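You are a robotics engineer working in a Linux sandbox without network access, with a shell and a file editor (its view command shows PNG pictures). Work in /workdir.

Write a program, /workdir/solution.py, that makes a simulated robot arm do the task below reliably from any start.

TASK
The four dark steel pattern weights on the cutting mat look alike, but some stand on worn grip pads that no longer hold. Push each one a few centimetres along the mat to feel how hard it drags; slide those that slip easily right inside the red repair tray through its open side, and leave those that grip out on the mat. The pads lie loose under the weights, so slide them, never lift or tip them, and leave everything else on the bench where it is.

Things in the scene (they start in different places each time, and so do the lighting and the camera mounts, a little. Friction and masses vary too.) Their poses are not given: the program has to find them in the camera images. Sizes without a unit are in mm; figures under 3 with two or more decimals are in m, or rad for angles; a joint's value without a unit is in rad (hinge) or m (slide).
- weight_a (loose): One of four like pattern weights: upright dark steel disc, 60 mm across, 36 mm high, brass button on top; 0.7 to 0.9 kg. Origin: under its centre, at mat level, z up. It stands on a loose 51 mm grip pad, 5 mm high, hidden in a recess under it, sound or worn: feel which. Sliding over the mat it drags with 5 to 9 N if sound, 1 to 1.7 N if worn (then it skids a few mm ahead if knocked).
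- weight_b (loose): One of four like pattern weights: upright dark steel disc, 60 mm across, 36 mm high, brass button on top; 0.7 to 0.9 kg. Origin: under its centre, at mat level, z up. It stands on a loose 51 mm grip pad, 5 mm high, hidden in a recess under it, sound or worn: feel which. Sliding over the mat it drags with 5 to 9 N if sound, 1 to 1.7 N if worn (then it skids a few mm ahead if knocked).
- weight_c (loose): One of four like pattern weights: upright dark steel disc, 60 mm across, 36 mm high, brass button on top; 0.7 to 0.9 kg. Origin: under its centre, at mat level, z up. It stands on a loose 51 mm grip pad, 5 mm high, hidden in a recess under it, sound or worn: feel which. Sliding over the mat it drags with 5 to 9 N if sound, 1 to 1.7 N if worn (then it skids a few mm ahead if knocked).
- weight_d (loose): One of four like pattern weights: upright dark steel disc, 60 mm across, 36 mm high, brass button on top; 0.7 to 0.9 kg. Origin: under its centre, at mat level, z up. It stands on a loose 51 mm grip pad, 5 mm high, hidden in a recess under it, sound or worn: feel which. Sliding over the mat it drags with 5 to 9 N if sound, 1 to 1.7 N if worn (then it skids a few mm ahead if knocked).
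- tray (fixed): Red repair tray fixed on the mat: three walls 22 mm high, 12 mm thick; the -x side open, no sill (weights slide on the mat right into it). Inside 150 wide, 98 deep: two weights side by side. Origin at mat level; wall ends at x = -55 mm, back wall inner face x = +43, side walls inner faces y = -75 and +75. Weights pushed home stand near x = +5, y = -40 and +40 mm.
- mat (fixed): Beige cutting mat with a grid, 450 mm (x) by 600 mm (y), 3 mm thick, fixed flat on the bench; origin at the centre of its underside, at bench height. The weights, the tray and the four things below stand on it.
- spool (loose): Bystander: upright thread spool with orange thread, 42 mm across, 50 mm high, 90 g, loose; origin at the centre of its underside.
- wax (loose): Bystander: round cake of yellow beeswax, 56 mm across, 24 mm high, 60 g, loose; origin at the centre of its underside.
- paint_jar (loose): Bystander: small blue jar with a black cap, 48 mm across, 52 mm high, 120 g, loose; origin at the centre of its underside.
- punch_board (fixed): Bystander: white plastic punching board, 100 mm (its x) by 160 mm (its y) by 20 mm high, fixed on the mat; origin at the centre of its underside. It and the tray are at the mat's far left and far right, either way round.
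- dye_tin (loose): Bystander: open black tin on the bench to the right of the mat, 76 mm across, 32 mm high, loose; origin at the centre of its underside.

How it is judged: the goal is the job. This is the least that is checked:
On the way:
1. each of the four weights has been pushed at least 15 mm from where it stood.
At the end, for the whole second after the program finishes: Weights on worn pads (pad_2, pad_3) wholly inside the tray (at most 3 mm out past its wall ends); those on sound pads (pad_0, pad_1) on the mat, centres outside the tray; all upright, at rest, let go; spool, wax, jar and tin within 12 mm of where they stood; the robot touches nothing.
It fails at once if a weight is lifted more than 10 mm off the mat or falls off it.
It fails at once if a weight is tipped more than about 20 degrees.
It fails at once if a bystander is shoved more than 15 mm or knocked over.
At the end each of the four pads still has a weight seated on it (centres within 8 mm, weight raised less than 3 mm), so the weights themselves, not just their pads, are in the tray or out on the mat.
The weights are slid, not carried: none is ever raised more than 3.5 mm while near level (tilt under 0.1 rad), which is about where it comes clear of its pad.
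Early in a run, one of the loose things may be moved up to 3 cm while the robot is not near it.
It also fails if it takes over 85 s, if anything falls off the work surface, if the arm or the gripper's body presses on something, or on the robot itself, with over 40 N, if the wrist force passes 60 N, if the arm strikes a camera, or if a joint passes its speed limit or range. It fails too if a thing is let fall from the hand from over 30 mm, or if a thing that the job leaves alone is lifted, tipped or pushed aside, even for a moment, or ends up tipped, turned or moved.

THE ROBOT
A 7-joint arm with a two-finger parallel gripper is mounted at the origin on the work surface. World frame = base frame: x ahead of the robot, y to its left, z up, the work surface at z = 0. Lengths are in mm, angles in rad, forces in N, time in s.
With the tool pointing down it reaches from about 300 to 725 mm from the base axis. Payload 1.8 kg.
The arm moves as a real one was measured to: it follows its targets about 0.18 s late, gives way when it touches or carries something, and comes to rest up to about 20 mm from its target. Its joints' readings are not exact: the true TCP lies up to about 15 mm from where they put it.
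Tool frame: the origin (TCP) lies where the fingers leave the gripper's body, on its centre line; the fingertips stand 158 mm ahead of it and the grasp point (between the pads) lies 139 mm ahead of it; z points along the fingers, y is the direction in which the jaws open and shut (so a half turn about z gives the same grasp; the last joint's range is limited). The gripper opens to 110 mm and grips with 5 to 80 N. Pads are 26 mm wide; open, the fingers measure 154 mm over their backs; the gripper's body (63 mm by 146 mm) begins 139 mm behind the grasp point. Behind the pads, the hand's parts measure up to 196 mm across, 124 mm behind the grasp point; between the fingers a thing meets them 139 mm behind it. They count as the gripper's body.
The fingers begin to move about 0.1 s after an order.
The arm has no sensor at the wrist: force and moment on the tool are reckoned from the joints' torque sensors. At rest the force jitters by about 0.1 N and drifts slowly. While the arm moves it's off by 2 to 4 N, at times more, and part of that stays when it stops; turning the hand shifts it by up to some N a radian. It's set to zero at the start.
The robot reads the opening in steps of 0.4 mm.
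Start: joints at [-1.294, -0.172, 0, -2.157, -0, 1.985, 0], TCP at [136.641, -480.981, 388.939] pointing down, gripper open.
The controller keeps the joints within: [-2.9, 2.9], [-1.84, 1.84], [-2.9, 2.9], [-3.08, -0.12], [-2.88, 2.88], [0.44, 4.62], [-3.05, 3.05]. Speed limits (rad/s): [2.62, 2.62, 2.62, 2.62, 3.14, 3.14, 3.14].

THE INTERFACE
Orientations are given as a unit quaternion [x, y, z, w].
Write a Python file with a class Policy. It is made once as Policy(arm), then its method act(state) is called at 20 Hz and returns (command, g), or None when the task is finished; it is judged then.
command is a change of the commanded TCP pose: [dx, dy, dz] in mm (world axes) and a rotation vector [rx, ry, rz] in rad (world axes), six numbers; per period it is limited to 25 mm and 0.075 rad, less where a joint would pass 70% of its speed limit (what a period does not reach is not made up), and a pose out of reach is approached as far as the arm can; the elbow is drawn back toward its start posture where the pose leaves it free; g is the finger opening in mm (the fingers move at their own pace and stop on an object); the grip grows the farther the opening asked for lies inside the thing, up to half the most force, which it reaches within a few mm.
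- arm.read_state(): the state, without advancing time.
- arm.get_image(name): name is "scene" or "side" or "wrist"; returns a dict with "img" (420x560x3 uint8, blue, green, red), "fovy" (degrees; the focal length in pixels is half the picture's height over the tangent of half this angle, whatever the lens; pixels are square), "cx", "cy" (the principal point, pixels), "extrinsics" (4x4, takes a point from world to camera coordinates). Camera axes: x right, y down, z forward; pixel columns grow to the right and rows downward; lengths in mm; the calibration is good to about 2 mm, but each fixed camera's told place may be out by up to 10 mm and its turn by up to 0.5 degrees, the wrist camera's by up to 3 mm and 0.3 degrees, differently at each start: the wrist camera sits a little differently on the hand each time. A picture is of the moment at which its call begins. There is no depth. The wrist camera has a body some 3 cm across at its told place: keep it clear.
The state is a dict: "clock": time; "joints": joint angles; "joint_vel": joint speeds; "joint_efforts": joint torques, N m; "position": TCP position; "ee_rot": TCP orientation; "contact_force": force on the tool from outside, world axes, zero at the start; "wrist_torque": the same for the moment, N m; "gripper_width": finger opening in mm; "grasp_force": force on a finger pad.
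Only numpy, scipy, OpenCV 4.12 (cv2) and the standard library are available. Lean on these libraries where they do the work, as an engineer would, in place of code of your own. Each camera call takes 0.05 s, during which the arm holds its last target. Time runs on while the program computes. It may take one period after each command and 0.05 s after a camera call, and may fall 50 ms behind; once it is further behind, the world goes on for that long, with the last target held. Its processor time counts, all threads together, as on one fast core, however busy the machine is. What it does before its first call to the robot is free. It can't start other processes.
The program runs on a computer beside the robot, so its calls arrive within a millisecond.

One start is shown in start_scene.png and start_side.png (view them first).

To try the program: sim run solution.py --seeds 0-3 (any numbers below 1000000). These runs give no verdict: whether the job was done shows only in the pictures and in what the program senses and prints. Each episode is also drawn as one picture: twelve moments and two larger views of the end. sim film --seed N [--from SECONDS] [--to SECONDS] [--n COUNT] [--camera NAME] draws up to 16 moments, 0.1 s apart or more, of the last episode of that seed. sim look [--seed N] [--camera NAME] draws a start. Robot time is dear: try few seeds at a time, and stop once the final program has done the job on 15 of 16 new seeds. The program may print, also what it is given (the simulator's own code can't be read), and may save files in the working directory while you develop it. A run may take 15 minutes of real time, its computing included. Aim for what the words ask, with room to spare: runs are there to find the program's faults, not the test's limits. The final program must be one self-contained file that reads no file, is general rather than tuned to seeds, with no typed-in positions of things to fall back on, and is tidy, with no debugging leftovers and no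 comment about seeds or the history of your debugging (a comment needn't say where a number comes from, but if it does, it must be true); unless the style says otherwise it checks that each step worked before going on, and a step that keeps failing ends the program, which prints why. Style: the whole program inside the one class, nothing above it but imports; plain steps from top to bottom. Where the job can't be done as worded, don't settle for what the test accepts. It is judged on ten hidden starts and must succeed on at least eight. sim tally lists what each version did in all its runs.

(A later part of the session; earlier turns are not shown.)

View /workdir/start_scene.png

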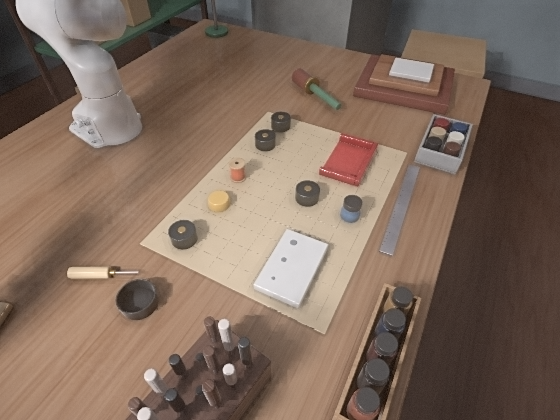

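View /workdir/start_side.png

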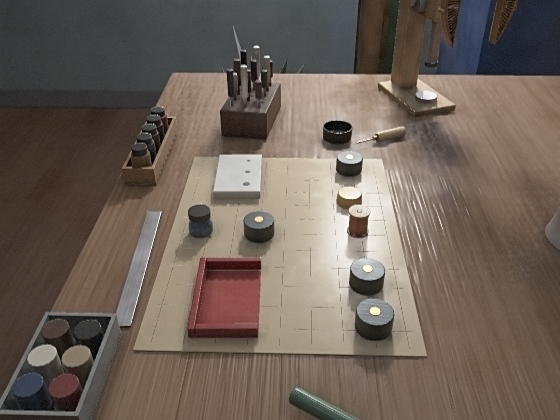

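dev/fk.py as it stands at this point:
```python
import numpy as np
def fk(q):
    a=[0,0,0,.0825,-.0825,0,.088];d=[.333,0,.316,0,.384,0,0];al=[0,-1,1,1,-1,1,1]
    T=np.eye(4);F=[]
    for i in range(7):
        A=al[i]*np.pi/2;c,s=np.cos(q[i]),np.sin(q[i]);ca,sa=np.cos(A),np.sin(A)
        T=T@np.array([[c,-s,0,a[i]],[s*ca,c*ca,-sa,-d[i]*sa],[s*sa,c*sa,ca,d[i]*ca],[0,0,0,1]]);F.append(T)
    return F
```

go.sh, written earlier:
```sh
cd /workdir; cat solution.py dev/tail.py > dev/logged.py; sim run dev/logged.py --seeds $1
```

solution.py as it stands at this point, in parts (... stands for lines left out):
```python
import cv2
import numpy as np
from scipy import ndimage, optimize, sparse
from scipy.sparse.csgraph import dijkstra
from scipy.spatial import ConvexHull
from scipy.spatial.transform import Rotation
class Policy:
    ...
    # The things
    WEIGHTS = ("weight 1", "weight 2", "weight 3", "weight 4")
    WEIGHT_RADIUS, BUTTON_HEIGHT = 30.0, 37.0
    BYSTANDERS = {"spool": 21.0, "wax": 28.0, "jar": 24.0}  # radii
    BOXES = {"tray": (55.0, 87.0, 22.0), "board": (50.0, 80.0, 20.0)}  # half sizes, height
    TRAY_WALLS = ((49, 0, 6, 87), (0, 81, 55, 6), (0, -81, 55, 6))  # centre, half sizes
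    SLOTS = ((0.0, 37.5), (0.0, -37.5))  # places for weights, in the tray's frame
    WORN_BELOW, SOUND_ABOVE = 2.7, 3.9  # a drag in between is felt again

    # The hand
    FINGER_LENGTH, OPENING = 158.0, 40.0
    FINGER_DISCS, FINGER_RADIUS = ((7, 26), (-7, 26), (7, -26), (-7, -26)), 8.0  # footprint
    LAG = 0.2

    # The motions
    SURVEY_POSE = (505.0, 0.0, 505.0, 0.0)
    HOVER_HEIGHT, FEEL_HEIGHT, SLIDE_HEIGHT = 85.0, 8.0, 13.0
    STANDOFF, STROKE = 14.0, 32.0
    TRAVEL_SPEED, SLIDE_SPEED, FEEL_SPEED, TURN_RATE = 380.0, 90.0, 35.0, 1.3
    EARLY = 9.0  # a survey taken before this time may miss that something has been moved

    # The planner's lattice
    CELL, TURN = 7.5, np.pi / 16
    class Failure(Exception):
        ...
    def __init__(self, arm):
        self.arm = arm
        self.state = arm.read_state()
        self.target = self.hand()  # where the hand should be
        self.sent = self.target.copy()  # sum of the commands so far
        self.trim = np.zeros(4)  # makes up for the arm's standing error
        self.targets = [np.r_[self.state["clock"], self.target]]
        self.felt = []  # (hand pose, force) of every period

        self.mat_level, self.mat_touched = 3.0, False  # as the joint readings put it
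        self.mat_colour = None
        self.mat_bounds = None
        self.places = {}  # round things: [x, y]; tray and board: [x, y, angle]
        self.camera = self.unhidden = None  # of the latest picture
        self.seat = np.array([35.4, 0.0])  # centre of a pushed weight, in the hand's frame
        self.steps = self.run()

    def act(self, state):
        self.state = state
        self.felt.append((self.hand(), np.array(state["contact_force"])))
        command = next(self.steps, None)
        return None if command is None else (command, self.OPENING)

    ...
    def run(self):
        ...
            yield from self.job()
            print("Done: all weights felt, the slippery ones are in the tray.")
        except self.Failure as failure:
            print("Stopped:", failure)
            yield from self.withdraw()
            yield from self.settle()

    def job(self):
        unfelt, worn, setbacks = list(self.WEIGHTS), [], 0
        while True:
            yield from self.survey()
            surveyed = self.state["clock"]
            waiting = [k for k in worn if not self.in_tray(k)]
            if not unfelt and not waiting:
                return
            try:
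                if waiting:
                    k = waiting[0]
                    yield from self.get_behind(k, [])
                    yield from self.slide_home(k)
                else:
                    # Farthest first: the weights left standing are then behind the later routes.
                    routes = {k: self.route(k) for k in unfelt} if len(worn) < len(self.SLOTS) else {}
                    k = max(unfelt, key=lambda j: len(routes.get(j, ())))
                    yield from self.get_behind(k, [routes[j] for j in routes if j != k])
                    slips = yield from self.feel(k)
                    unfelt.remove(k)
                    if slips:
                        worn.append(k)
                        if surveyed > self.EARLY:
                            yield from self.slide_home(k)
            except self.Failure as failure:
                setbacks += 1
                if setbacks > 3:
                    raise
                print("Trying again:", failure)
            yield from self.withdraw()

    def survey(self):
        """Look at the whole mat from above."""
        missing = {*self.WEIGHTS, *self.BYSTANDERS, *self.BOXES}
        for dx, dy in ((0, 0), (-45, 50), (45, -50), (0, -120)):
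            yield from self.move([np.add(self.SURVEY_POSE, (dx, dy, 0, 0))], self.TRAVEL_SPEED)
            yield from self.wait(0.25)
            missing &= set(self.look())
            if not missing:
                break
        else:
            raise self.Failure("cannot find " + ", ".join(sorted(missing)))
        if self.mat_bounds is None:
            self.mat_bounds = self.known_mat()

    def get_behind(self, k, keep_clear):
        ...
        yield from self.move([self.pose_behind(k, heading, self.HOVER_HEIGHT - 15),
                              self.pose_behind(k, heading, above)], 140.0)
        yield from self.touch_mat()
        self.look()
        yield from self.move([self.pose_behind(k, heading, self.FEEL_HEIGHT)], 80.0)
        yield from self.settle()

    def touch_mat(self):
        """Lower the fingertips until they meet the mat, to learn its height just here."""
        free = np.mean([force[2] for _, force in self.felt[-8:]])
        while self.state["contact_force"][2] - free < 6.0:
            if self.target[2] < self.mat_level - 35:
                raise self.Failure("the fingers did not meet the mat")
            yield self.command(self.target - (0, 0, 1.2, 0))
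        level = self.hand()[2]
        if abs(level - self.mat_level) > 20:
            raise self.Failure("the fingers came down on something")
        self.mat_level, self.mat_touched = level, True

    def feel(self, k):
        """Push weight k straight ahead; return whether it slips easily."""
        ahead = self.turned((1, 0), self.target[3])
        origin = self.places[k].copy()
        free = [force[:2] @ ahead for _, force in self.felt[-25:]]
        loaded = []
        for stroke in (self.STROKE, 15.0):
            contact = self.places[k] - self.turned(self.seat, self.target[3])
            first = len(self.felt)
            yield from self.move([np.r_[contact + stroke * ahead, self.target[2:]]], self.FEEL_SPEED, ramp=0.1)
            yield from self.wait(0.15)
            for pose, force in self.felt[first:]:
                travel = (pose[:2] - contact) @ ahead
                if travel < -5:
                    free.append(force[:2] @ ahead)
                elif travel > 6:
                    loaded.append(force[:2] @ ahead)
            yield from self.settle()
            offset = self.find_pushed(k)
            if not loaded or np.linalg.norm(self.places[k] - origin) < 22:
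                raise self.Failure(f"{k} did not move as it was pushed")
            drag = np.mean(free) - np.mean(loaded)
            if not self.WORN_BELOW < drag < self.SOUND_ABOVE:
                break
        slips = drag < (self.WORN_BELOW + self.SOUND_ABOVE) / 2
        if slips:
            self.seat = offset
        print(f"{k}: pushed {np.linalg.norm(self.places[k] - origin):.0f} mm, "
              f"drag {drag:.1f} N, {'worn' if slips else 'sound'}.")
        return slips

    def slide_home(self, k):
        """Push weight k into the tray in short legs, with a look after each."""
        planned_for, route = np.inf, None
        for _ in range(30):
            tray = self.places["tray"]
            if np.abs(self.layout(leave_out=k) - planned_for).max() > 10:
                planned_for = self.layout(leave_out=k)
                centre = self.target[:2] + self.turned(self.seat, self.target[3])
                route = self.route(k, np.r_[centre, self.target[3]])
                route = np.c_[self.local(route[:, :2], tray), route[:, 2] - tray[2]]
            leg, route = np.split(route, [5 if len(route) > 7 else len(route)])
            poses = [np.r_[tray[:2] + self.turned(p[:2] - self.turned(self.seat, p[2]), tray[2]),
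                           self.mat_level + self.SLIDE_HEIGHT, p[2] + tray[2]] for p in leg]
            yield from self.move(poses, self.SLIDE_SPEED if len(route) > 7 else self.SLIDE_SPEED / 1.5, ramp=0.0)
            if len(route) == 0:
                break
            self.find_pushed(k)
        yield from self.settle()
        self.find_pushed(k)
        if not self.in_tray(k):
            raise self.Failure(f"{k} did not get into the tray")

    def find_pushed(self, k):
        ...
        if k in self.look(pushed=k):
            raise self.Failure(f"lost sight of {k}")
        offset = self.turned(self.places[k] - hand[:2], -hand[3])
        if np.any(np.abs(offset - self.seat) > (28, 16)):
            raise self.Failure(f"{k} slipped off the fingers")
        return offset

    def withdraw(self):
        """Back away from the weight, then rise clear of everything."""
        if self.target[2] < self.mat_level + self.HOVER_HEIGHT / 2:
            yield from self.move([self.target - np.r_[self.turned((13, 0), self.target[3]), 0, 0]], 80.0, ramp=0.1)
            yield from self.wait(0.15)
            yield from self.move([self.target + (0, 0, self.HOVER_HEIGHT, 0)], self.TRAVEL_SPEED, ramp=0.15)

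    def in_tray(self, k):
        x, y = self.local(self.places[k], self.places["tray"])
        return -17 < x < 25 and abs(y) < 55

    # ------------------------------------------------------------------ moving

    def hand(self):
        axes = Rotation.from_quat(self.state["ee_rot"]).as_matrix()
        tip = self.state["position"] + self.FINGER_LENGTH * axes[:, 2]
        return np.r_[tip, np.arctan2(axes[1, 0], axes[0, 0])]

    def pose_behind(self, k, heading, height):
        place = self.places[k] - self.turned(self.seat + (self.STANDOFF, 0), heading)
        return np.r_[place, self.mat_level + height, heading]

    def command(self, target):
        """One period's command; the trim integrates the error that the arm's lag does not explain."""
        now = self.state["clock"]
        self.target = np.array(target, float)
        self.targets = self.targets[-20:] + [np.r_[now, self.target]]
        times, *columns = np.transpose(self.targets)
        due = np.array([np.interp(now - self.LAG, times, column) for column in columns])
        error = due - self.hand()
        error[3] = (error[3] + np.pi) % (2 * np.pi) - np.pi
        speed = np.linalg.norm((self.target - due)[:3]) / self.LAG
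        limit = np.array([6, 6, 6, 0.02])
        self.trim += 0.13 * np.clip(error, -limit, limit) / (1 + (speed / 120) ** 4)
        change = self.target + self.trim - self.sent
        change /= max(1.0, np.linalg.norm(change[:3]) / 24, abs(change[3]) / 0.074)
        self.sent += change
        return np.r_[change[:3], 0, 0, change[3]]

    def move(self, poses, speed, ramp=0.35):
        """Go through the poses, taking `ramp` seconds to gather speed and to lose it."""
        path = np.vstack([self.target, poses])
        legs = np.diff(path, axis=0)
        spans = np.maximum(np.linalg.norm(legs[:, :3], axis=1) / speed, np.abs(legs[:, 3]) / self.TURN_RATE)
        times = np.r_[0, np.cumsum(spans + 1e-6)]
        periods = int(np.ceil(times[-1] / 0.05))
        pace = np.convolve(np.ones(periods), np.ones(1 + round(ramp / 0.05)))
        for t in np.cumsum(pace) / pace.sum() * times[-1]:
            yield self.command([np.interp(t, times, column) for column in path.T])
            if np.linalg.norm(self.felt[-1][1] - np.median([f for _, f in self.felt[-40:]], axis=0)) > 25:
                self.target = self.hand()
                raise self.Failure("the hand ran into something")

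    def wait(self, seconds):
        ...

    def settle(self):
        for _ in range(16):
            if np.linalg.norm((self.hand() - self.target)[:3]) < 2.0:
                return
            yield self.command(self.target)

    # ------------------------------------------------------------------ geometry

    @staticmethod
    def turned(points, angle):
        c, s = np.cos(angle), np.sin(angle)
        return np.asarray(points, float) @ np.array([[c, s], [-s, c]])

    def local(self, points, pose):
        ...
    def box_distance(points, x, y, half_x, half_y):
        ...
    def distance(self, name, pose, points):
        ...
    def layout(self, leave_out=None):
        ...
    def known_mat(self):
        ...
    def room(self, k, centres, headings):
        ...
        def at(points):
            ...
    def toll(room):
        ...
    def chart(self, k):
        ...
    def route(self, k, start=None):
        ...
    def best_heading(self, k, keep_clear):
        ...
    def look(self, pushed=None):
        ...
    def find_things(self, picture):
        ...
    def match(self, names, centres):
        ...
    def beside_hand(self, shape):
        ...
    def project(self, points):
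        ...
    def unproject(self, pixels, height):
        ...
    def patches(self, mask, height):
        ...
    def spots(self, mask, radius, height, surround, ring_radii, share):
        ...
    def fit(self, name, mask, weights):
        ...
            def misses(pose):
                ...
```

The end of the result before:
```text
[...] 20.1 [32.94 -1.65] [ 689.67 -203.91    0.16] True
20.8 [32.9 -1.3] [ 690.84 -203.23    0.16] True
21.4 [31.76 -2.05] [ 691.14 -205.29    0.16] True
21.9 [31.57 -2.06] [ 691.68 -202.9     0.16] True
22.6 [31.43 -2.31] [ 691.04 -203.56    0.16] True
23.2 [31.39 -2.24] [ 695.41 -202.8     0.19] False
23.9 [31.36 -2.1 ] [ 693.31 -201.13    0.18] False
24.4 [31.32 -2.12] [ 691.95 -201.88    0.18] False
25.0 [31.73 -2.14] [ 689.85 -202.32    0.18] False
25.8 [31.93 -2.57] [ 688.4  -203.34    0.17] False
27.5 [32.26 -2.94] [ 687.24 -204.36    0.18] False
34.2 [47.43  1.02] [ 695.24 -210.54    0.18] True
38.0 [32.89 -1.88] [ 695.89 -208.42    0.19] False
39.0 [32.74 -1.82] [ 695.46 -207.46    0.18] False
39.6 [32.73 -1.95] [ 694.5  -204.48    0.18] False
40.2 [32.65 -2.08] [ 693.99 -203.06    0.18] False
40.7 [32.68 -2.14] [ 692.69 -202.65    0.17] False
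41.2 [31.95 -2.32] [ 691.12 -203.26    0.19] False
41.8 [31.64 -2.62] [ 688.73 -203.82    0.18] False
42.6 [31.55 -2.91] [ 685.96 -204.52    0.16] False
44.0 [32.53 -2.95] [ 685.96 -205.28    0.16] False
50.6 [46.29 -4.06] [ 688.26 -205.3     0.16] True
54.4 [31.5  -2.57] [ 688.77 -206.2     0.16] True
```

```bash
cd /workdir; cat > dev/pj.py <<'E'
import sys,pickle,numpy as np
sys.path.insert(0,'dev');from fk import fk
from scipy.spatial.transform import Rotation as R
np.set_printoptions(precision=2,suppress=True,linewidth=200)
log,looks,ev=pickle.load(open('dev/run_%s.pkl'%sys.argv[1],'rb'))
t=np.array([l[0]['clock'] for l in log])
def m(k,a,b): return np.mean([l[0][k] for l,x in zip(log,t) if a<=x<=b],0)
for name,yaw,(a,b),(c,d) in [('touch',-1.21,(7.8,8.1),(6.65,6.9)),('w3',-1.21,(8.1,8.55),(9.0,9.6)),('w3rel',-1.21,(10.1,10.2),(9.7,9.85)),('w2',-1.21,(17.9,18.35),(18.7,19.3)),('w4',-1.99,(35.7,36.2),(36.5,37.2)),('w1',-.04,(52.1,52.6),(53.2,53.6)),('w1b',-.04,(52.1,52.6),(52.85,53.1)),('w2rel',.17,(27.9,28.05),(27.1,27.6))]:
    q=m('joints',c,d);F=fk(q);tip=(F[-1]@[0,0,.1905+.155,1])[:3]
    Jv=np.array([np.cross(T[:3,2],tip-T[:3,3]) for T in F]);Jw=np.array([T[:3,2] for T in F])
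    dF=m('contact_force',c,d)-m('contact_force',a,b);dT=m('wrist_torque',c,d)-m('wrist_torque',a,b);dq=m('joint_efforts',c,d)-m('joint_efforts',a,b)
    Rz=R.from_euler('z',-yaw); print(name,Rz.apply(dF),Rz.apply(dT),'dtau',dq,'-J^T F',-Jv@dF)
E
python3 dev/pj.py 36941
```

```text
touch [-1.07 -1.16  8.21] [-0.8  -0.14 -0.01] dtau [-0.59  3.87 -0.11 -1.53 -0.14  0.57  0.61] -J^T F [-0.71  3.97 -1.08 -2.51 -0.19 -0.41  0.  ]
w3 [-4.92 -0.64 -0.35] [-0.11  1.63 -0.07] dtau [-3.43  0.04 -3.41 -0.05 -0.72  0.31 -0.03] -J^T F [-2.65 -0.24 -2.95  0.02 -0.7  -0.1   0.  ]
w3rel [-5.8  -0.54  0.66] [-0.1   1.55 -0.09] dtau [-4.05 -0.15 -3.4  -0.41 -0.05 -0.04 -0.45] -J^T F [-3.1   0.36 -3.46 -0.43 -0.82 -0.21 -0.  ]
w2 [-1.41  0.37 -0.37] [0.03 0.82 0.04] dtau [-1.74  0.46 -0.8   0.63  0.24  0.18  0.04] -J^T F [-0.66 -0.08 -0.69 -0.05 -0.16 -0.07 -0.  ]
w4 [-2.19  1.08 -0.52] [0.01 0.85 0.07] dtau [-1.27  1.18 -1.4  -0.78  0.36 -0.11  0.1 ] -J^T F [-0.99  0.26 -1.1  -0.83 -0.3  -0.62 -0.  ]
w1 [-9.11  1.    4.2 ] [-0.1   2.64  0.12] dtau [ 1.71 -0.64  1.63  4.43  0.03  1.75  0.32] -J^T F [ 1.77 -0.66  1.89  3.68  0.46  2.59  0.  ]
w1b [-4.88  0.43  0.73] [-0.23  1.3  -0.  ] dtau [0.87 0.51 0.98 3.3  0.08 0.81 0.23] -J^T F [ 0.99 -1.08  1.03  2.5   0.24  1.47  0.  ]
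w2rel [-2.17 -0.81 -1.32] [ 0.01  0.4  -0.09] dtau [ 1.6  -0.22  1.42  2.67  0.07 -0.34  0.06] -J^T F [ 1.11 -1.38  1.24  1.42  0.32  0.7   0.  ]
```

```bash
cd /workdir; cat > dev/ex3t.py <<'E'

class Policy(Policy):
    def job(s):
        yield from s.survey()
        k='weight 2'; s.mat_level=5.8
        yield from s.move([s.pose_behind(k,0.,85)],200); yield from s.wait(.3); s.look()
        for op,seat,h,v in [(40,33,8,15),(0,43,8,15),(40,33,24,15),(24,38,8,35)]:
            s.OPENING=op; s.seat=np.array([seat,-2.])
            yield from s.move([s.pose_behind(k,0.,h)],60); yield from s.wait(1.0); s.look()
            a=len(s._log)
            yield from s.move([s.target+(s.STANDOFF+22,0,0,0)],v,ramp=.1); yield from s.wait(.3)
            yield from s.move([s.target-(25,0,0,0)],50,ramp=.1); yield from s.wait(.5); s.look()
            print(op,h,v,s.places[k])
            for st,tg,tr in s._log[a::4]:
                tip=st['position']+158*Rotation.from_quat(st['ee_rot']).as_matrix()[:,2]
                print(tip.round(1),(tg[0]+tr[0]-tip[0]).round(1),st['contact_force'].round(1),st['wrist_torque'].round(2))
E
cat solution.py dev/tail.py dev/ex3t.py > dev/ex3.py; sim run dev/ex3.py --seeds 1
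```

```text
seed 1: ran (29.3 s)
  peaks (forces smoothed over 0.04 s; joint_speed as a share of its limit): {'wrist_N': 4.41, 'joint_speed': 0.42}
  printed:
    40 8 15 [467.22583679 132.047937  ]
    [397.9 128.2  11. ] 6.2 [1.6 6.2 1.2] [ 0.19 -0.17  0.53]
    [399.6 128.6  12. ] 7.0 [1.3 6.1 0.9] [ 0.19 -0.13  0.49]
    [402.4 128.7  13.4] 6.8 [1.  6.9 1. ] [ 0.21 -0.12  0.56]
    [405.5 128.4  15. ] 6.1 [1.2 7.3 0.4] [ 0.25 -0.07  0.6 ]
    [407.9 128.1  16.2] 6.3 [0.6 7.3 0.3] [ 0.22 -0.05  0.62]
    [409.8 127.9  17.2] 7.4 [1.5 6.  0.7] [ 0.18 -0.09  0.51]
    [411.2 127.6  16.8] 9.7 [0.3 7.2 1.5] [0.1  0.24 0.61]
    [412.2 126.9  14.9] 13.2 [-0.2  6.6  2.3] [-0.08  0.62  0.59]
    [414.5 126.7  13.5] 16.3 [-1.7  6.9  4.9] [-0.11  0.88  0.65]
    [419.8 128.1  13.6] 15.7 [-2.4  5.6  1.8] [-0.03  1.    0.51]
    [425.6 129.3  13.6] 13.1 [-0.3  5.8  3.1] [-0.02  0.82  0.57]
    [429.7 129.9  13.6] 11.1 [-0.5  5.7  2.5] [0.06 0.9  0.55]
    [432.  130.   13.6] 11.0 [-0.3  7.3  2.5] [0.18 0.87 0.67]
    [433.9 129.9  13.6] 9.6 [0.2 6.7 2. ] [0.27 0.87 0.6 ]
    [435.2 129.8  13.5] 8.1 [0.7 7.4 2. ] [0.35 0.86 0.65]
    [435.3 129.7  13.5] 0.8 [1.  7.6 1.9] [0.4  0.83 0.69]
    [435.1 129.8  13.5] -10.1 [2.2 6.9 1.7] [0.24 0.49 0.66]
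    [430.7 129.2  11.1] -17.1 [4.3 7.2 0.3] [ 0.24 -0.18  0.65]
    [419.6 127.7   8.1] -9.8 [ 2.8  7.6 -2. ] [0.29 0.06 0.66]
    [413.9 127.5  10.7] -6.9 [ 2.9  5.7 -0.8] [ 0.23 -0.04  0.53]
    0 8 15 [488.16816433 131.60613275]
    [408.  133.3  15.4] 3.4 [2.5 6.9 1.3] [ 0.21 -0.18  0.6 ]
    [407.9 133.3  15.2] 7.5 [2.3 7.4 0.8] [ 0.25 -0.13  0.63]
    [408.3 132.9  14.5] 12.2 [2.  7.4 0.8] [ 0.25 -0.1   0.65]
    [412.7 133.5  14.3] 12.9 [ 1.3  7.1 -0.1] [ 0.25 -0.01  0.61]
    [418.5 134.5  13.9] 10.8 [ 0.7  7.4 -0.9] [0.28 0.03 0.58]
    [423.1 135.2  13.2] 8.9 [ 2.1  7.8 -0.1] [ 0.27 -0.04  0.65]
    [426.1 135.3  12.8] 8.2 [-1.1  8.4  2.1] [0.3  0.96 0.7 ]
    [426.1 135.4  12.6] 11.5 [-1.   7.5  1.5] [0.22 0.74 0.63]
    [427.  135.3  12.6] 15.2 [-1.6  8.   0. ] [0.31 0.92 0.66]
    [431.2 135.   12.6] 15.6 [0.  6.4 0.1] [0.24 0.79 0.55]
    [436.6 134.7  12.7] 13.6 [-1.7  6.5 -0.4] [0.23 0.8  0.54]
    [440.5 134.6  12.7] 12.3 [-2.6  7.4 -1.8] [0.29 0.9  0.57]
    [443.1 134.5  12.8] 12.3 [-2.5  6.1 -0.1] [0.2  0.71 0.49]
    [445.4 134.4  12.8] 10.7 [-2.1  7.1 -0.7] [0.23 0.71 0.55]
    [446.8 134.4  12.8] 9.1 [-1.7  6.4 -0.8] [0.22 0.68 0.5 ]
    [446.9 134.3  12.8] 1.8 [-1.8  6.6 -0.7] [0.24 0.59 0.52]
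    [446.8 134.3  12.8] -9.2 [-1.1  6.8 -0.5] [0.3  0.4  0.51]
    [445.  133.9  12.4] -18.7 [1.2 7.  0.2] [ 0.24 -0.09  0.58]
    [435.2 133.   12. ] -12.8 [2.3 6.3 0.1] [ 0.21 -0.07  0.56]
    [428.3 132.7  14. ] -9.0 [ 3.1  6.8 -0.6] [ 0.26 -0.02  0.62]
    40 24 15 [510.18101248 136.99283842]
    [442.2 134.3  32.2] -4.8 [ 3.1  4.8 -0.2] [ 0.16 -0.05  0.43]
    [440.2 133.6  30.9] 0.4 [ 1.7  5.1 -0.3] [0.18 0.02 0.45]
    [439.8 133.1  30.1] 5.2 [ 2.   5.2 -0.4] [ 0.19 -0.    0.47]
    [439.8 132.3  29.1] 11.2 [ 1.4  5.7 -0.2] [0.18 0.02 0.5 ]
    [444.5 132.9  29.5] 12.4 [ 1.9  7.  -1.4] [0.27 0.1  0.6 ]
    [451.6 134.2  29.8] 9.7 [2.4 5.1 0.9] [ 0.15 -0.09  0.47]
    [453.4 133.7  28.3] 11.7 [-0.6  4.   3.1] [-0.05  0.64  0.36]
    [455.4 132.9  28.4] 14.4 [0.  5.1 1.3] [-0.07  0.67  0.46]
    [459.7 132.2  28.7] 14.4 [ 1.7  4.5 -0.7] [-0.12  0.65  0.48]
    [464.2 132.1  28.7] 13.4 [-0.1  5.6  0.7] [-0.04  0.63  0.53]
    [467.4 132.9  28.8] 13.3 [0.6 6.1 0.8] [-0.04  0.63  0.62]
    [470.3 133.8  28.9] 13.4 [0.5 6.5 0.2] [-0.01  0.64  0.63]
    [473.2 134.4  29. ] 13.6 [-0.9  6.3 -1.1] [0.09 0.75 0.55]
    [476.2 134.6  29.1] 11.5 [-0.5  6.3 -1.2] [0.19 0.71 0.56]
    [478.2 134.6  29.1] 9.3 [-0.1  6.9 -0.3] [0.23 0.65 0.6 ]
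    [478.3 134.5  29.1] 1.7 [-0.2  7.1 -0.3] [0.31 0.6  0.6 ]
    [478.2 134.5  29. ] -9.4 [ 0.5  7.4 -0. ] [0.35 0.4  0.6 ]
    [476.  133.9  28.5] -18.6 [1.5 7.9 1.2] [ 0.26 -0.18  0.64]
    [466.4 131.5  28.4] -12.9 [3.6 8.3 0.1] [ 0.27 -0.13  0.76]
    [459.3 131.   30.4] -9.0 [ 2.9  6.5 -0.4] [ 0.23 -0.06  0.62]
    24 8 35 [535.2720919  141.23284576]
    [460.6 140.3  13.6] 4.1 [3.2 7.5 0.2] [ 0.24 -0.11  0.67]
    [460.6 140.3  13.6] 9.4 [ 3.2  7.4 -0. ] [ 0.27 -0.11  0.67]
    [462.8 141.   14.2] 14.5 [3.9 7.2 0.1] [ 0.25 -0.11  0.67]
    [469.8 142.2  15. ] 15.6 [1.9 8.1 0.7] [0.32 0.56 0.66]
    [474.6 141.4  13.7] 19.5 [-2.3  6.1  1.5] [0.08 1.03 0.5 ]
    [482.  140.4  13.7] 21.1 [0.  6.6 0.9] [0.06 0.91 0.62]
    [491.  139.4  13.7] 14.9 [-0.3  4.8  1. ] [-0.04  0.9   0.48]
    [496.8 139.6  13.2] 8.6 [-1.   5.3  2.7] [0.01 0.84 0.48]
    [497.3 139.6  13.2] -0.4 [-0.7  5.4  2.3] [-0.03  0.82  0.51]
    [496.8 139.4  13. ] -11.7 [1.7 5.2 0.3] [0.13 0.15 0.49]
    [491.5 138.    9.8] -17.8 [2.7 7.4 0. ] [ 0.26 -0.13  0.64]
    [480.1 136.9   7.5] -10.2 [ 2.2  6.7 -0.9] [ 0.25 -0.01  0.59]
    [474.4 137.5  11.2] -7.5 [2.2 7.7 0.6] [ 0.26 -0.13  0.65]
    Done: all weights felt, the slippery ones are in the tray.
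       log 36941
seed 1 drawn, picture: /workdir/pics/film_10_1.png
1 run
```

```bash
cd /workdir; cat > dev/ex4t.py <<'E'

class Policy(Policy):
    def job(s):
        s.OPENING=0
        yield from s.move([np.array([400,131,90,0.])],130,ramp=2.0); yield from s.wait(.3)
        s.mat_level=5.8
        yield from s.move([np.array([392,131,14,0.])],60,ramp=1.); yield from s.wait(1.)
        a=len(s._log)
        yield from s.move([s.target+(30,0,0,0)],8,ramp=.5); yield from s.wait(.3)
        yield from s.move([s.target-(20,0,0,0)],20,ramp=.5)
        for st,tg,tr in s._log[a::4]:
            tip=st['position']+158*Rotation.from_quat(st['ee_rot']).as_matrix()[:,2]
            print(tip.round(1),(tg[0]+tr[0]-tip[0]).round(1),st['contact_force'].round(1),st['wrist_torque'].round(2))
        s.look()
E
cat solution.py dev/tail.py dev/ex4t.py > dev/ex4.py; sim run dev/ex4.py --seeds 1 | cut -c1-150
```

```text
seed 1: ran (18.35 s)
  peaks (forces smoothed over 0.04 s; joint_speed as a share of its limit): {'wrist_N': 3.78, 'joint_speed': 0.12}
  printed:
    [392.2 131.1  13.1] 2.1 [1.6 6.9 0.7] [ 0.23 -0.13  0.59]
    [392.2 131.   13.1] 2.5 [1.7 7.  0.6] [ 0.24 -0.13  0.58]
    [392.2 130.9  13.1] 3.6 [1.6 6.7 0.4] [ 0.24 -0.1   0.56]
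    [392.4 130.6  13.1] 5.5 [1.9 6.5 0.6] [ 0.21 -0.15  0.58]
    [392.5 130.   13.1] 8.0 [2.2 6.4 0.3] [ 0.23 -0.11  0.58]
    [393.4 129.7  13.5] 10.4 [1.6 5.4 0.1] [ 0.2  -0.08  0.48]
    [396.6 130.3  15.3] 10.0 [2.3 5.2 0.1] [ 0.2  -0.1   0.48]
    [399.8 130.9  16.7] 8.7 [2.1 6.3 0.1] [ 0.22 -0.07  0.54]
    [401.4 131.   15.9] 8.7 [1.5 6.1 1.2] [ 0.2  -0.16  0.5 ]
    [402.3 130.8  14.4] 9.6 [1.2 7.6 2.2] [ 0.21 -0.24  0.62]
    [403.2 130.9  13.4] 10.8 [0.1 7.4 2.5] [0.17 0.16 0.62]
    [403.4 130.9  13.2] 13.4 [-1.4  6.9  3.7] [0.09 0.71 0.6 ]
    [404.2 131.1  13.3] 15.9 [-1.3  7.6  3.3] [0.17 0.72 0.65]
    [407.4 131.6  13.3] 15.7 [-0.6  7.5  3.4] [0.18 0.63 0.66]
    [411.3 131.8  13.3] 13.6 [-0.2  7.2  1.4] [0.25 0.77 0.63]
    [414.  131.8  13.3] 11.9 [0.  8.4 0.2] [0.31 0.82 0.74]
    [415.3 131.7  13.3] 11.5 [-0.4  8.2  0.1] [0.31 0.84 0.71]
    [416.1 131.6  13.3] 11.9 [-0.1  8.4  0.1] [0.32 0.78 0.7 ]
    [417.3 131.4  13.3] 12.2 [-1.3  8.3 -0.9] [0.35 0.85 0.68]
    [418.9 131.2  13.3] 12.2 [-0.8  8.6 -0.7] [0.34 0.8  0.73]
    [420.7 131.   13.4] 11.4 [-0.4  8.6 -0.5] [0.31 0.76 0.73]
    [422.1 131.   13.4] 10.2 [-1.1  7.9 -0.6] [0.27 0.75 0.65]
    [422.7 131.   13.4] 9.3 [-0.9  7.1 -0.8] [0.23 0.74 0.6 ]
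    [422.7 131.   13.4] 8.8 [-0.8  6.9 -0.6] [0.21 0.77 0.61]
    [422.7 131.   13.4] 7.3 [-0.9  6.7 -1.1] [0.2  0.74 0.57]
    [422.7 131.   13.4] 3.9 [-1.1  6.7 -1.1] [0.14 0.71 0.56]
    [422.7 131.1  13.4] -1.6 [-1.   6.3 -1. ] [0.02 0.51 0.56]
    [422.5 131.6  13.4] -8.3 [-0.1  6.4 -0.3] [0.14 0.17 0.55]
    [420.6 133.   13.1] -13.3 [ 1.9  6.7 -0.1] [ 0.25 -0.07  0.57]
    [414.1 132.2  12.7] -12.8 [1.6 8.1 0.5] [ 0.27 -0.1   0.68]
    [407.3 130.5  13.6] -10.1 [2.  7.9 0.2] [ 0.27 -0.08  0.66]
    Done: all weights felt, the slippery ones are in the tray.
       log 14475
seed 1 drawn, picture: /workdir/pics/film_11_1.png
1 run
```

```bash
cd /workdir; python3 - <<'E'
s=open('solution.py').read()
def rep(a,b):
    global s
    assert a in s,a
    s=s.replace(a,b)
def between(a,b,new):
    global s
    i=s.index(a); j=s.index(b,i); s=s[:i]+new+s[j:]
rep("    WORN_BELOW, SOUND_ABOVE = 2.7, 3.9  # a drag in between is felt again\n","    WORN_BELOW, SOUND_ABOVE = 3.7, 4.8  # drags as the arm reads them; between these they are compared\n")
rep("    LAG = 0.2\n","    LAG = 0.2\n    LEVER = 0.3  # wrist moment per force at the fingertips, in m\n")
rep("85.0, 8.0, 13.0","85.0, 8.0, 11.0")
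rep("np.array([35.4, 0.0])","np.array([32.5, 0.0])")
rep("self.felt = []  # (hand pose, force) of every period","self.history = []  # the state of every period")
rep('''self.felt.append((self.hand(), np.array(state["contact_force"])))''','''self.history.append(state)''')
between("    def job(self):","    def survey(self):",'''    def job(self):
        drags, setbacks = {}, 0
        while True:
            yield from self.survey()
            surveyed = self.state["clock"]
            unfelt = [k for k in self.WEIGHTS if k not in drags]
            waiting = [k for k in self.worn(drags) if not self.in_tray(k)]
            if not unfelt and not waiting:
                return
            try:
                if waiting:
                    yield from self.get_behind(waiting[0], [])
                    yield from self.slide_home(waiting[0])
                else:
                    # Farthest first: a weight left standing is then behind the later ones' routes.
                    routes = {k: self.route(k) for k in unfelt}
                    k = max(unfelt, key=lambda j: len(routes[j]))
                    yield from self.get_behind(k, [routes[j] for j in unfelt if j != k])
                    drags[k] = yield from self.feel(k)
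                    if k in self.worn(drags) and surveyed > self.EARLY:
                        yield from self.slide_home(k)
            except self.Failure as failure:
                setbacks += 1
                if setbacks > 3:
                    raise
                print("Trying again:", failure)
            yield from self.withdraw()

    def worn(self, drags):
        """The weights that belong in the tray; a doubtful one waits until all have been felt."""
        limit = self.SOUND_ABOVE if len(drags) == len(self.WEIGHTS) else self.WORN_BELOW
        return [k for k in sorted(drags, key=drags.get)[:len(self.SLOTS)] if drags[k] < limit]

''')
between("    def touch_mat(self):","    def slide_home(",'''    def touch_mat(self):
        """Lower the fingertips until they meet the mat, to learn its height just here."""
        free, trim = self.usual_force()[2], self.trim[2]
        while self.state["contact_force"][2] - free < 6.0:
            if self.target[2] < self.mat_level - 35:
                raise self.Failure("the fingers did not meet the mat")
            yield self.command(self.target - (0, 0, 1.2, 0))
        level = self.hand()[2]
        self.target[2], self.trim[2] = level, max(trim, 0) + 4
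        if abs(level - self.mat_level) > 20:
            raise self.Failure("the fingers came down on something")
        self.mat_level, self.mat_touched = level, True

    def feel(self, k):
        """Push weight k straight ahead and return its drag."""
        ahead, left = self.turned(np.eye(2), self.target[3])
        origin = self.places[k].copy()
        contact = origin - self.turned(self.seat, self.target[3])
        first = len(self.history) - 3
        yield from self.move([np.r_[contact + self.STROKE * ahead, self.target[2:]]], self.FEEL_SPEED, ramp=0.1)
        yield from self.settle()

        # The wrist's moment shows a force at the fingertips with less noise than its force does.
        travel = np.array([(self.hand(state)[:2] - contact) @ ahead for state in self.history[first:]])
        push = np.array([state["wrist_torque"][:2] @ left for state in self.history[first:]]) / self.LEVER
        free, loaded = push[travel < -5], push[travel > 8]
        offset = self.find_pushed(k)
        moved = np.linalg.norm(self.places[k] - origin)
        if len(free) < 3 or len(loaded) < 3 or moved < 22:
            raise self.Failure(f"{k} did not move as it was pushed")
        self.seat = offset
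        drag = np.median(loaded) - np.median(free)
        print(f"Pushed {k} by {moved:.0f} mm: its drag reads {drag:.1f} N.")
        return drag

''')
between("    def withdraw(self):","    def in_tray(",'''    def withdraw(self):
        """Back away from the weight, and rise only once the fingers are off it."""
        start = self.hand()
        if start[2] > self.mat_level + 60:
            return
        back = self.turned((-1, 0), self.target[3])
        self.target[:3], self.trim[:2] = start[:3], 0
        for period in range(30):
            if (self.hand() - start)[:2] @ back > 5:
                break
            yield self.command(self.target + np.r_[3.5 * back * (period < 4), 0, 0])
        for _ in range(7):
            yield self.command(self.target + (0, 0, self.HOVER_HEIGHT / 7, 0))

''')
between("    def hand(self):","    def pose_behind(",'''    def hand(self, state=None):
        state = state or self.state
        axes = Rotation.from_quat(state["ee_rot"]).as_matrix()
        tip = state["position"] + self.FINGER_LENGTH * axes[:, 2]
        return np.r_[tip, np.arctan2(axes[1, 0], axes[0, 0])]

    def usual_force(self):
        return np.median([state["contact_force"] for state in self.history[-40:]], axis=0)

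''')
rep('"""One period\'s command; the trim integrates the error that the arm\'s lag does not explain."""','"""One period\'s command, with PI feedback on the error that the arm\'s lag does not explain."""')
between("        speed = np.linalg.norm((self.target - due)","        change /= max(",'''        speed = np.linalg.norm((self.target - due)[:3]) / self.LAG
        slack, limit = np.array([0.5, 0.5, 2.0, 0.004]), np.array([8, 8, 8, 0.02])
        error = np.clip(error - np.clip(error, -slack, slack), -limit, limit) / (1 + (speed / 150) ** 4)
        self.trim = np.clip(self.trim + 0.2 * error, -5 * limit, 5 * limit)
        change = self.target + self.trim + 0.7 * error - self.sent
''')
between("            if np.linalg.norm(self.felt[-1][1]","                raise self.Failure(\"the hand ran",'''            if np.linalg.norm(self.state["contact_force"] - self.usual_force()) > 25:
''')
between("        for _ in range(16):","    # ------------------------------------------------------------------ geometry",'''        for _ in range(24):
            if np.all(np.abs(self.hand() - self.target)[:3] < (2.5, 2.5, 4.0)):
                return
            yield self.command(self.target)

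''')
open('solution.py','w').write(s)
E
cat > dev/an.py <<'E'
import sys,pickle,numpy as np
from scipy.spatial.transform import Rotation as R
np.set_printoptions(precision=1,suppress=True,linewidth=200)
def tip(st): return st['position']+158*R.from_quat(st['ee_rot']).as_matrix()[:,2]
for tag in sys.argv[1:]:
    log,looks,ev=pickle.load(open('dev/run_%s.pkl'%tag,'rb')); print('==',tag)
    T=np.array([l[0]['clock'] for l in log]);TG=np.array([l[1] for l in log]);P=np.array([tip(l[0]) for l in log])
    due=np.array([np.interp(T-.2,T,c) for c in TG.T]).T
    def spans(n):
        F=[e for e in ev if e[0]==n]; return [(a,b) for a,b in zip(F,F[1:]) if a[1]=='in' and b[1]=='out']
    lv=lambda t:[l[4] for l in looks if l[0]['clock']<=t+.1][-1]
    for a,b in spans('feel'):
        Rz=R.from_euler('z',-TG[a[3],3]); S=log[a[3]-3:b[3]]; x=Rz.apply(P[a[3]-3:b[3]]-TG[a[3]-1,:3])[:,0]
        W=np.array([np.r_[Rz.apply(s[0]['contact_force']),Rz.apply(s[0]['wrist_torque'])/.3] for s in S])
        d=W[x>22].mean(0)-W[x<9].mean(0); z=P[a[3]-3:b[3],2][x>14]-lv(a[2])
        print('  feel',a[4][0],'hd %.2f'%TG[a[3],3],'Fx %.1f Fz %.1f Ty %.1f'%(-d[0],d[2],d[4]),'Fzmin %.1f'%(W[x>14,2].min()-W[x<9,2].mean()),'z',np.array([z.min(),z.max()]),'dur %.1f'%(b[2]-a[2]))
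    for a,b in spans('slide_home'):
        e=(P-due[:,:3])[a[3]:b[3]]; lat=-e[:,0]*np.sin(TG[a[3]:b[3],3])+e[:,1]*np.cos(TG[a[3]:b[3],3]); z=P[a[3]:b[3],2]-lv(a[2])
        print('  slide dur %.1f lat %.1f'%(b[2]-a[2],abs(lat).max()),'z',np.array([z.min(),z.max()]))
    print('  durations',{n:[round(b[2]-a[2],1) for a,b in spans(n)] for n in('survey','get_behind','withdraw')})
    sv=[[l for l in looks if l[0]['clock']<=b[2]+.01][-1] for a,b in spans('survey')]
    def rel(pl,n): t=pl['tray'];return pl[n][:2]-(t[:2]+pl['board'][:2])/2
    for n in sv[0][3]:
        if n not in('tray','board'): print('   ',n,[round(float(np.linalg.norm(rel(s[3],n)-rel(sv[0][3],n)))) for s in sv[1:]],end='')
    print()
E
bash dev/go.sh 0,2,3
```

```text
seed 0: ran (61.17 s, 0.77 s of it while the program computed)
  peaks (forces smoothed over 0.04 s; joint_speed as a share of its limit): {'wrist_N': 12.35, 'joint_speed': 0.57}
  printed:
       mat 5.4 at [ 443.88 -303.73    5.44    1.16] t=6.6
    Pushed weight 3 by 29 mm: its drag reads 3.7 N.
       mat 6.0 at [ 448.48 -269.88    5.98    0.97] t=15.6
       home [  1.2 -35.4] seat [32.4 -0.2] t=24.5
       mat 4.8 at [419.51 -48.09   4.77   0.76] t=31.0
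    Pushed weight 2 by 28 mm: its drag reads 8.4 N.
       mat 5.4 at [431.78  84.34   5.37   1.36] t=39.7
    Pushed weight 1 by 31 mm: its drag reads 3.4 N.
       home [ 4.8 37.9] seat [31.9 -0.1] t=47.9
       mat 4.1 at [419.68 308.17   4.11  -0.8 ] t=54.4
    Pushed weight 4 by 29 mm: its drag reads 5.3 N.
    Done: all weights felt, the slippery ones are in the tray.
       log 56910
seed 2: ran (61.76 s, 0.51 s of it while the program computed)
  peaks (forces smoothed over 0.04 s; joint_speed as a share of its limit): {'wrist_N': 10.53, 'joint_speed': 0.52}
  printed:
       mat 4.5 at [ 419.29 -303.48    4.46    0.79] t=6.6
    Pushed weight 1 by 29 mm: its drag reads 2.1 N.
       mat 6.1 at [ 442.98 -280.12    6.12    0.8 ] t=15.5
       home [-0.5 35.5] seat [31.5  0.2] t=24.9
       mat 6.7 at [636.52 -63.39   6.71   1.97] t=31.5
    Pushed weight 4 by 32 mm: its drag reads 4.9 N.
       mat 5.7 at [453.67 186.69   5.66  -1.53] t=41.2
    Pushed weight 2 by 29 mm: its drag reads 2.5 N.
       home [ -1.1 -35.7] seat [31.8 -0.8] t=48.8
       mat 5.5 at [ 4.2707e+02  2.7241e+02  5.5000e+00 -3.8000e-01] t=55.1
    Pushed weight 3 by 28 mm: its drag reads 8.8 N.
    Done: all weights felt, the slippery ones are in the tray.
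       log 38272
seed 3: ran (50.3 s, 0.7 s of it while the program computed)
  peaks (forces smoothed over 0.04 s; joint_speed as a share of its limit): {'wrist_N': 12.0, 'joint_speed': 0.56}
  printed:
       mat 4.4 at [426.35 287.62   4.37  -0.77] t=6.7
    Pushed weight 2 by 34 mm: its drag reads 4.7 N.
       mat 5.1 at [438.47 151.34   5.1   -0.77] t=16.2
    Pushed weight 3 by 30 mm: its drag reads 6.1 N.
       mat 4.8 at [432.45  39.31   4.85  -0.97] t=24.8
    Pushed weight 1 by 30 mm: its drag reads 2.6 N.
       home [  1.5 -36.1] seat [33.3 -0.2] t=32.0
       mat 6.9 at [647.48  30.19   6.94  -1.94] t=38.5
    Pushed weight 4 by 30 mm: its drag reads 2.5 N.
       home [ 3.1 38.8] seat [33.8 -0.1] t=46.4
    Done: all weights felt, the slippery ones are in the tray.
       log 40852
seed 0 drawn, picture: /workdir/pics/film_14_0.png
seed 2 drawn, picture: /workdir/pics/film_14_2.png
seed 3 drawn, picture: /workdir/pics/film_14_3.png
3 run
```

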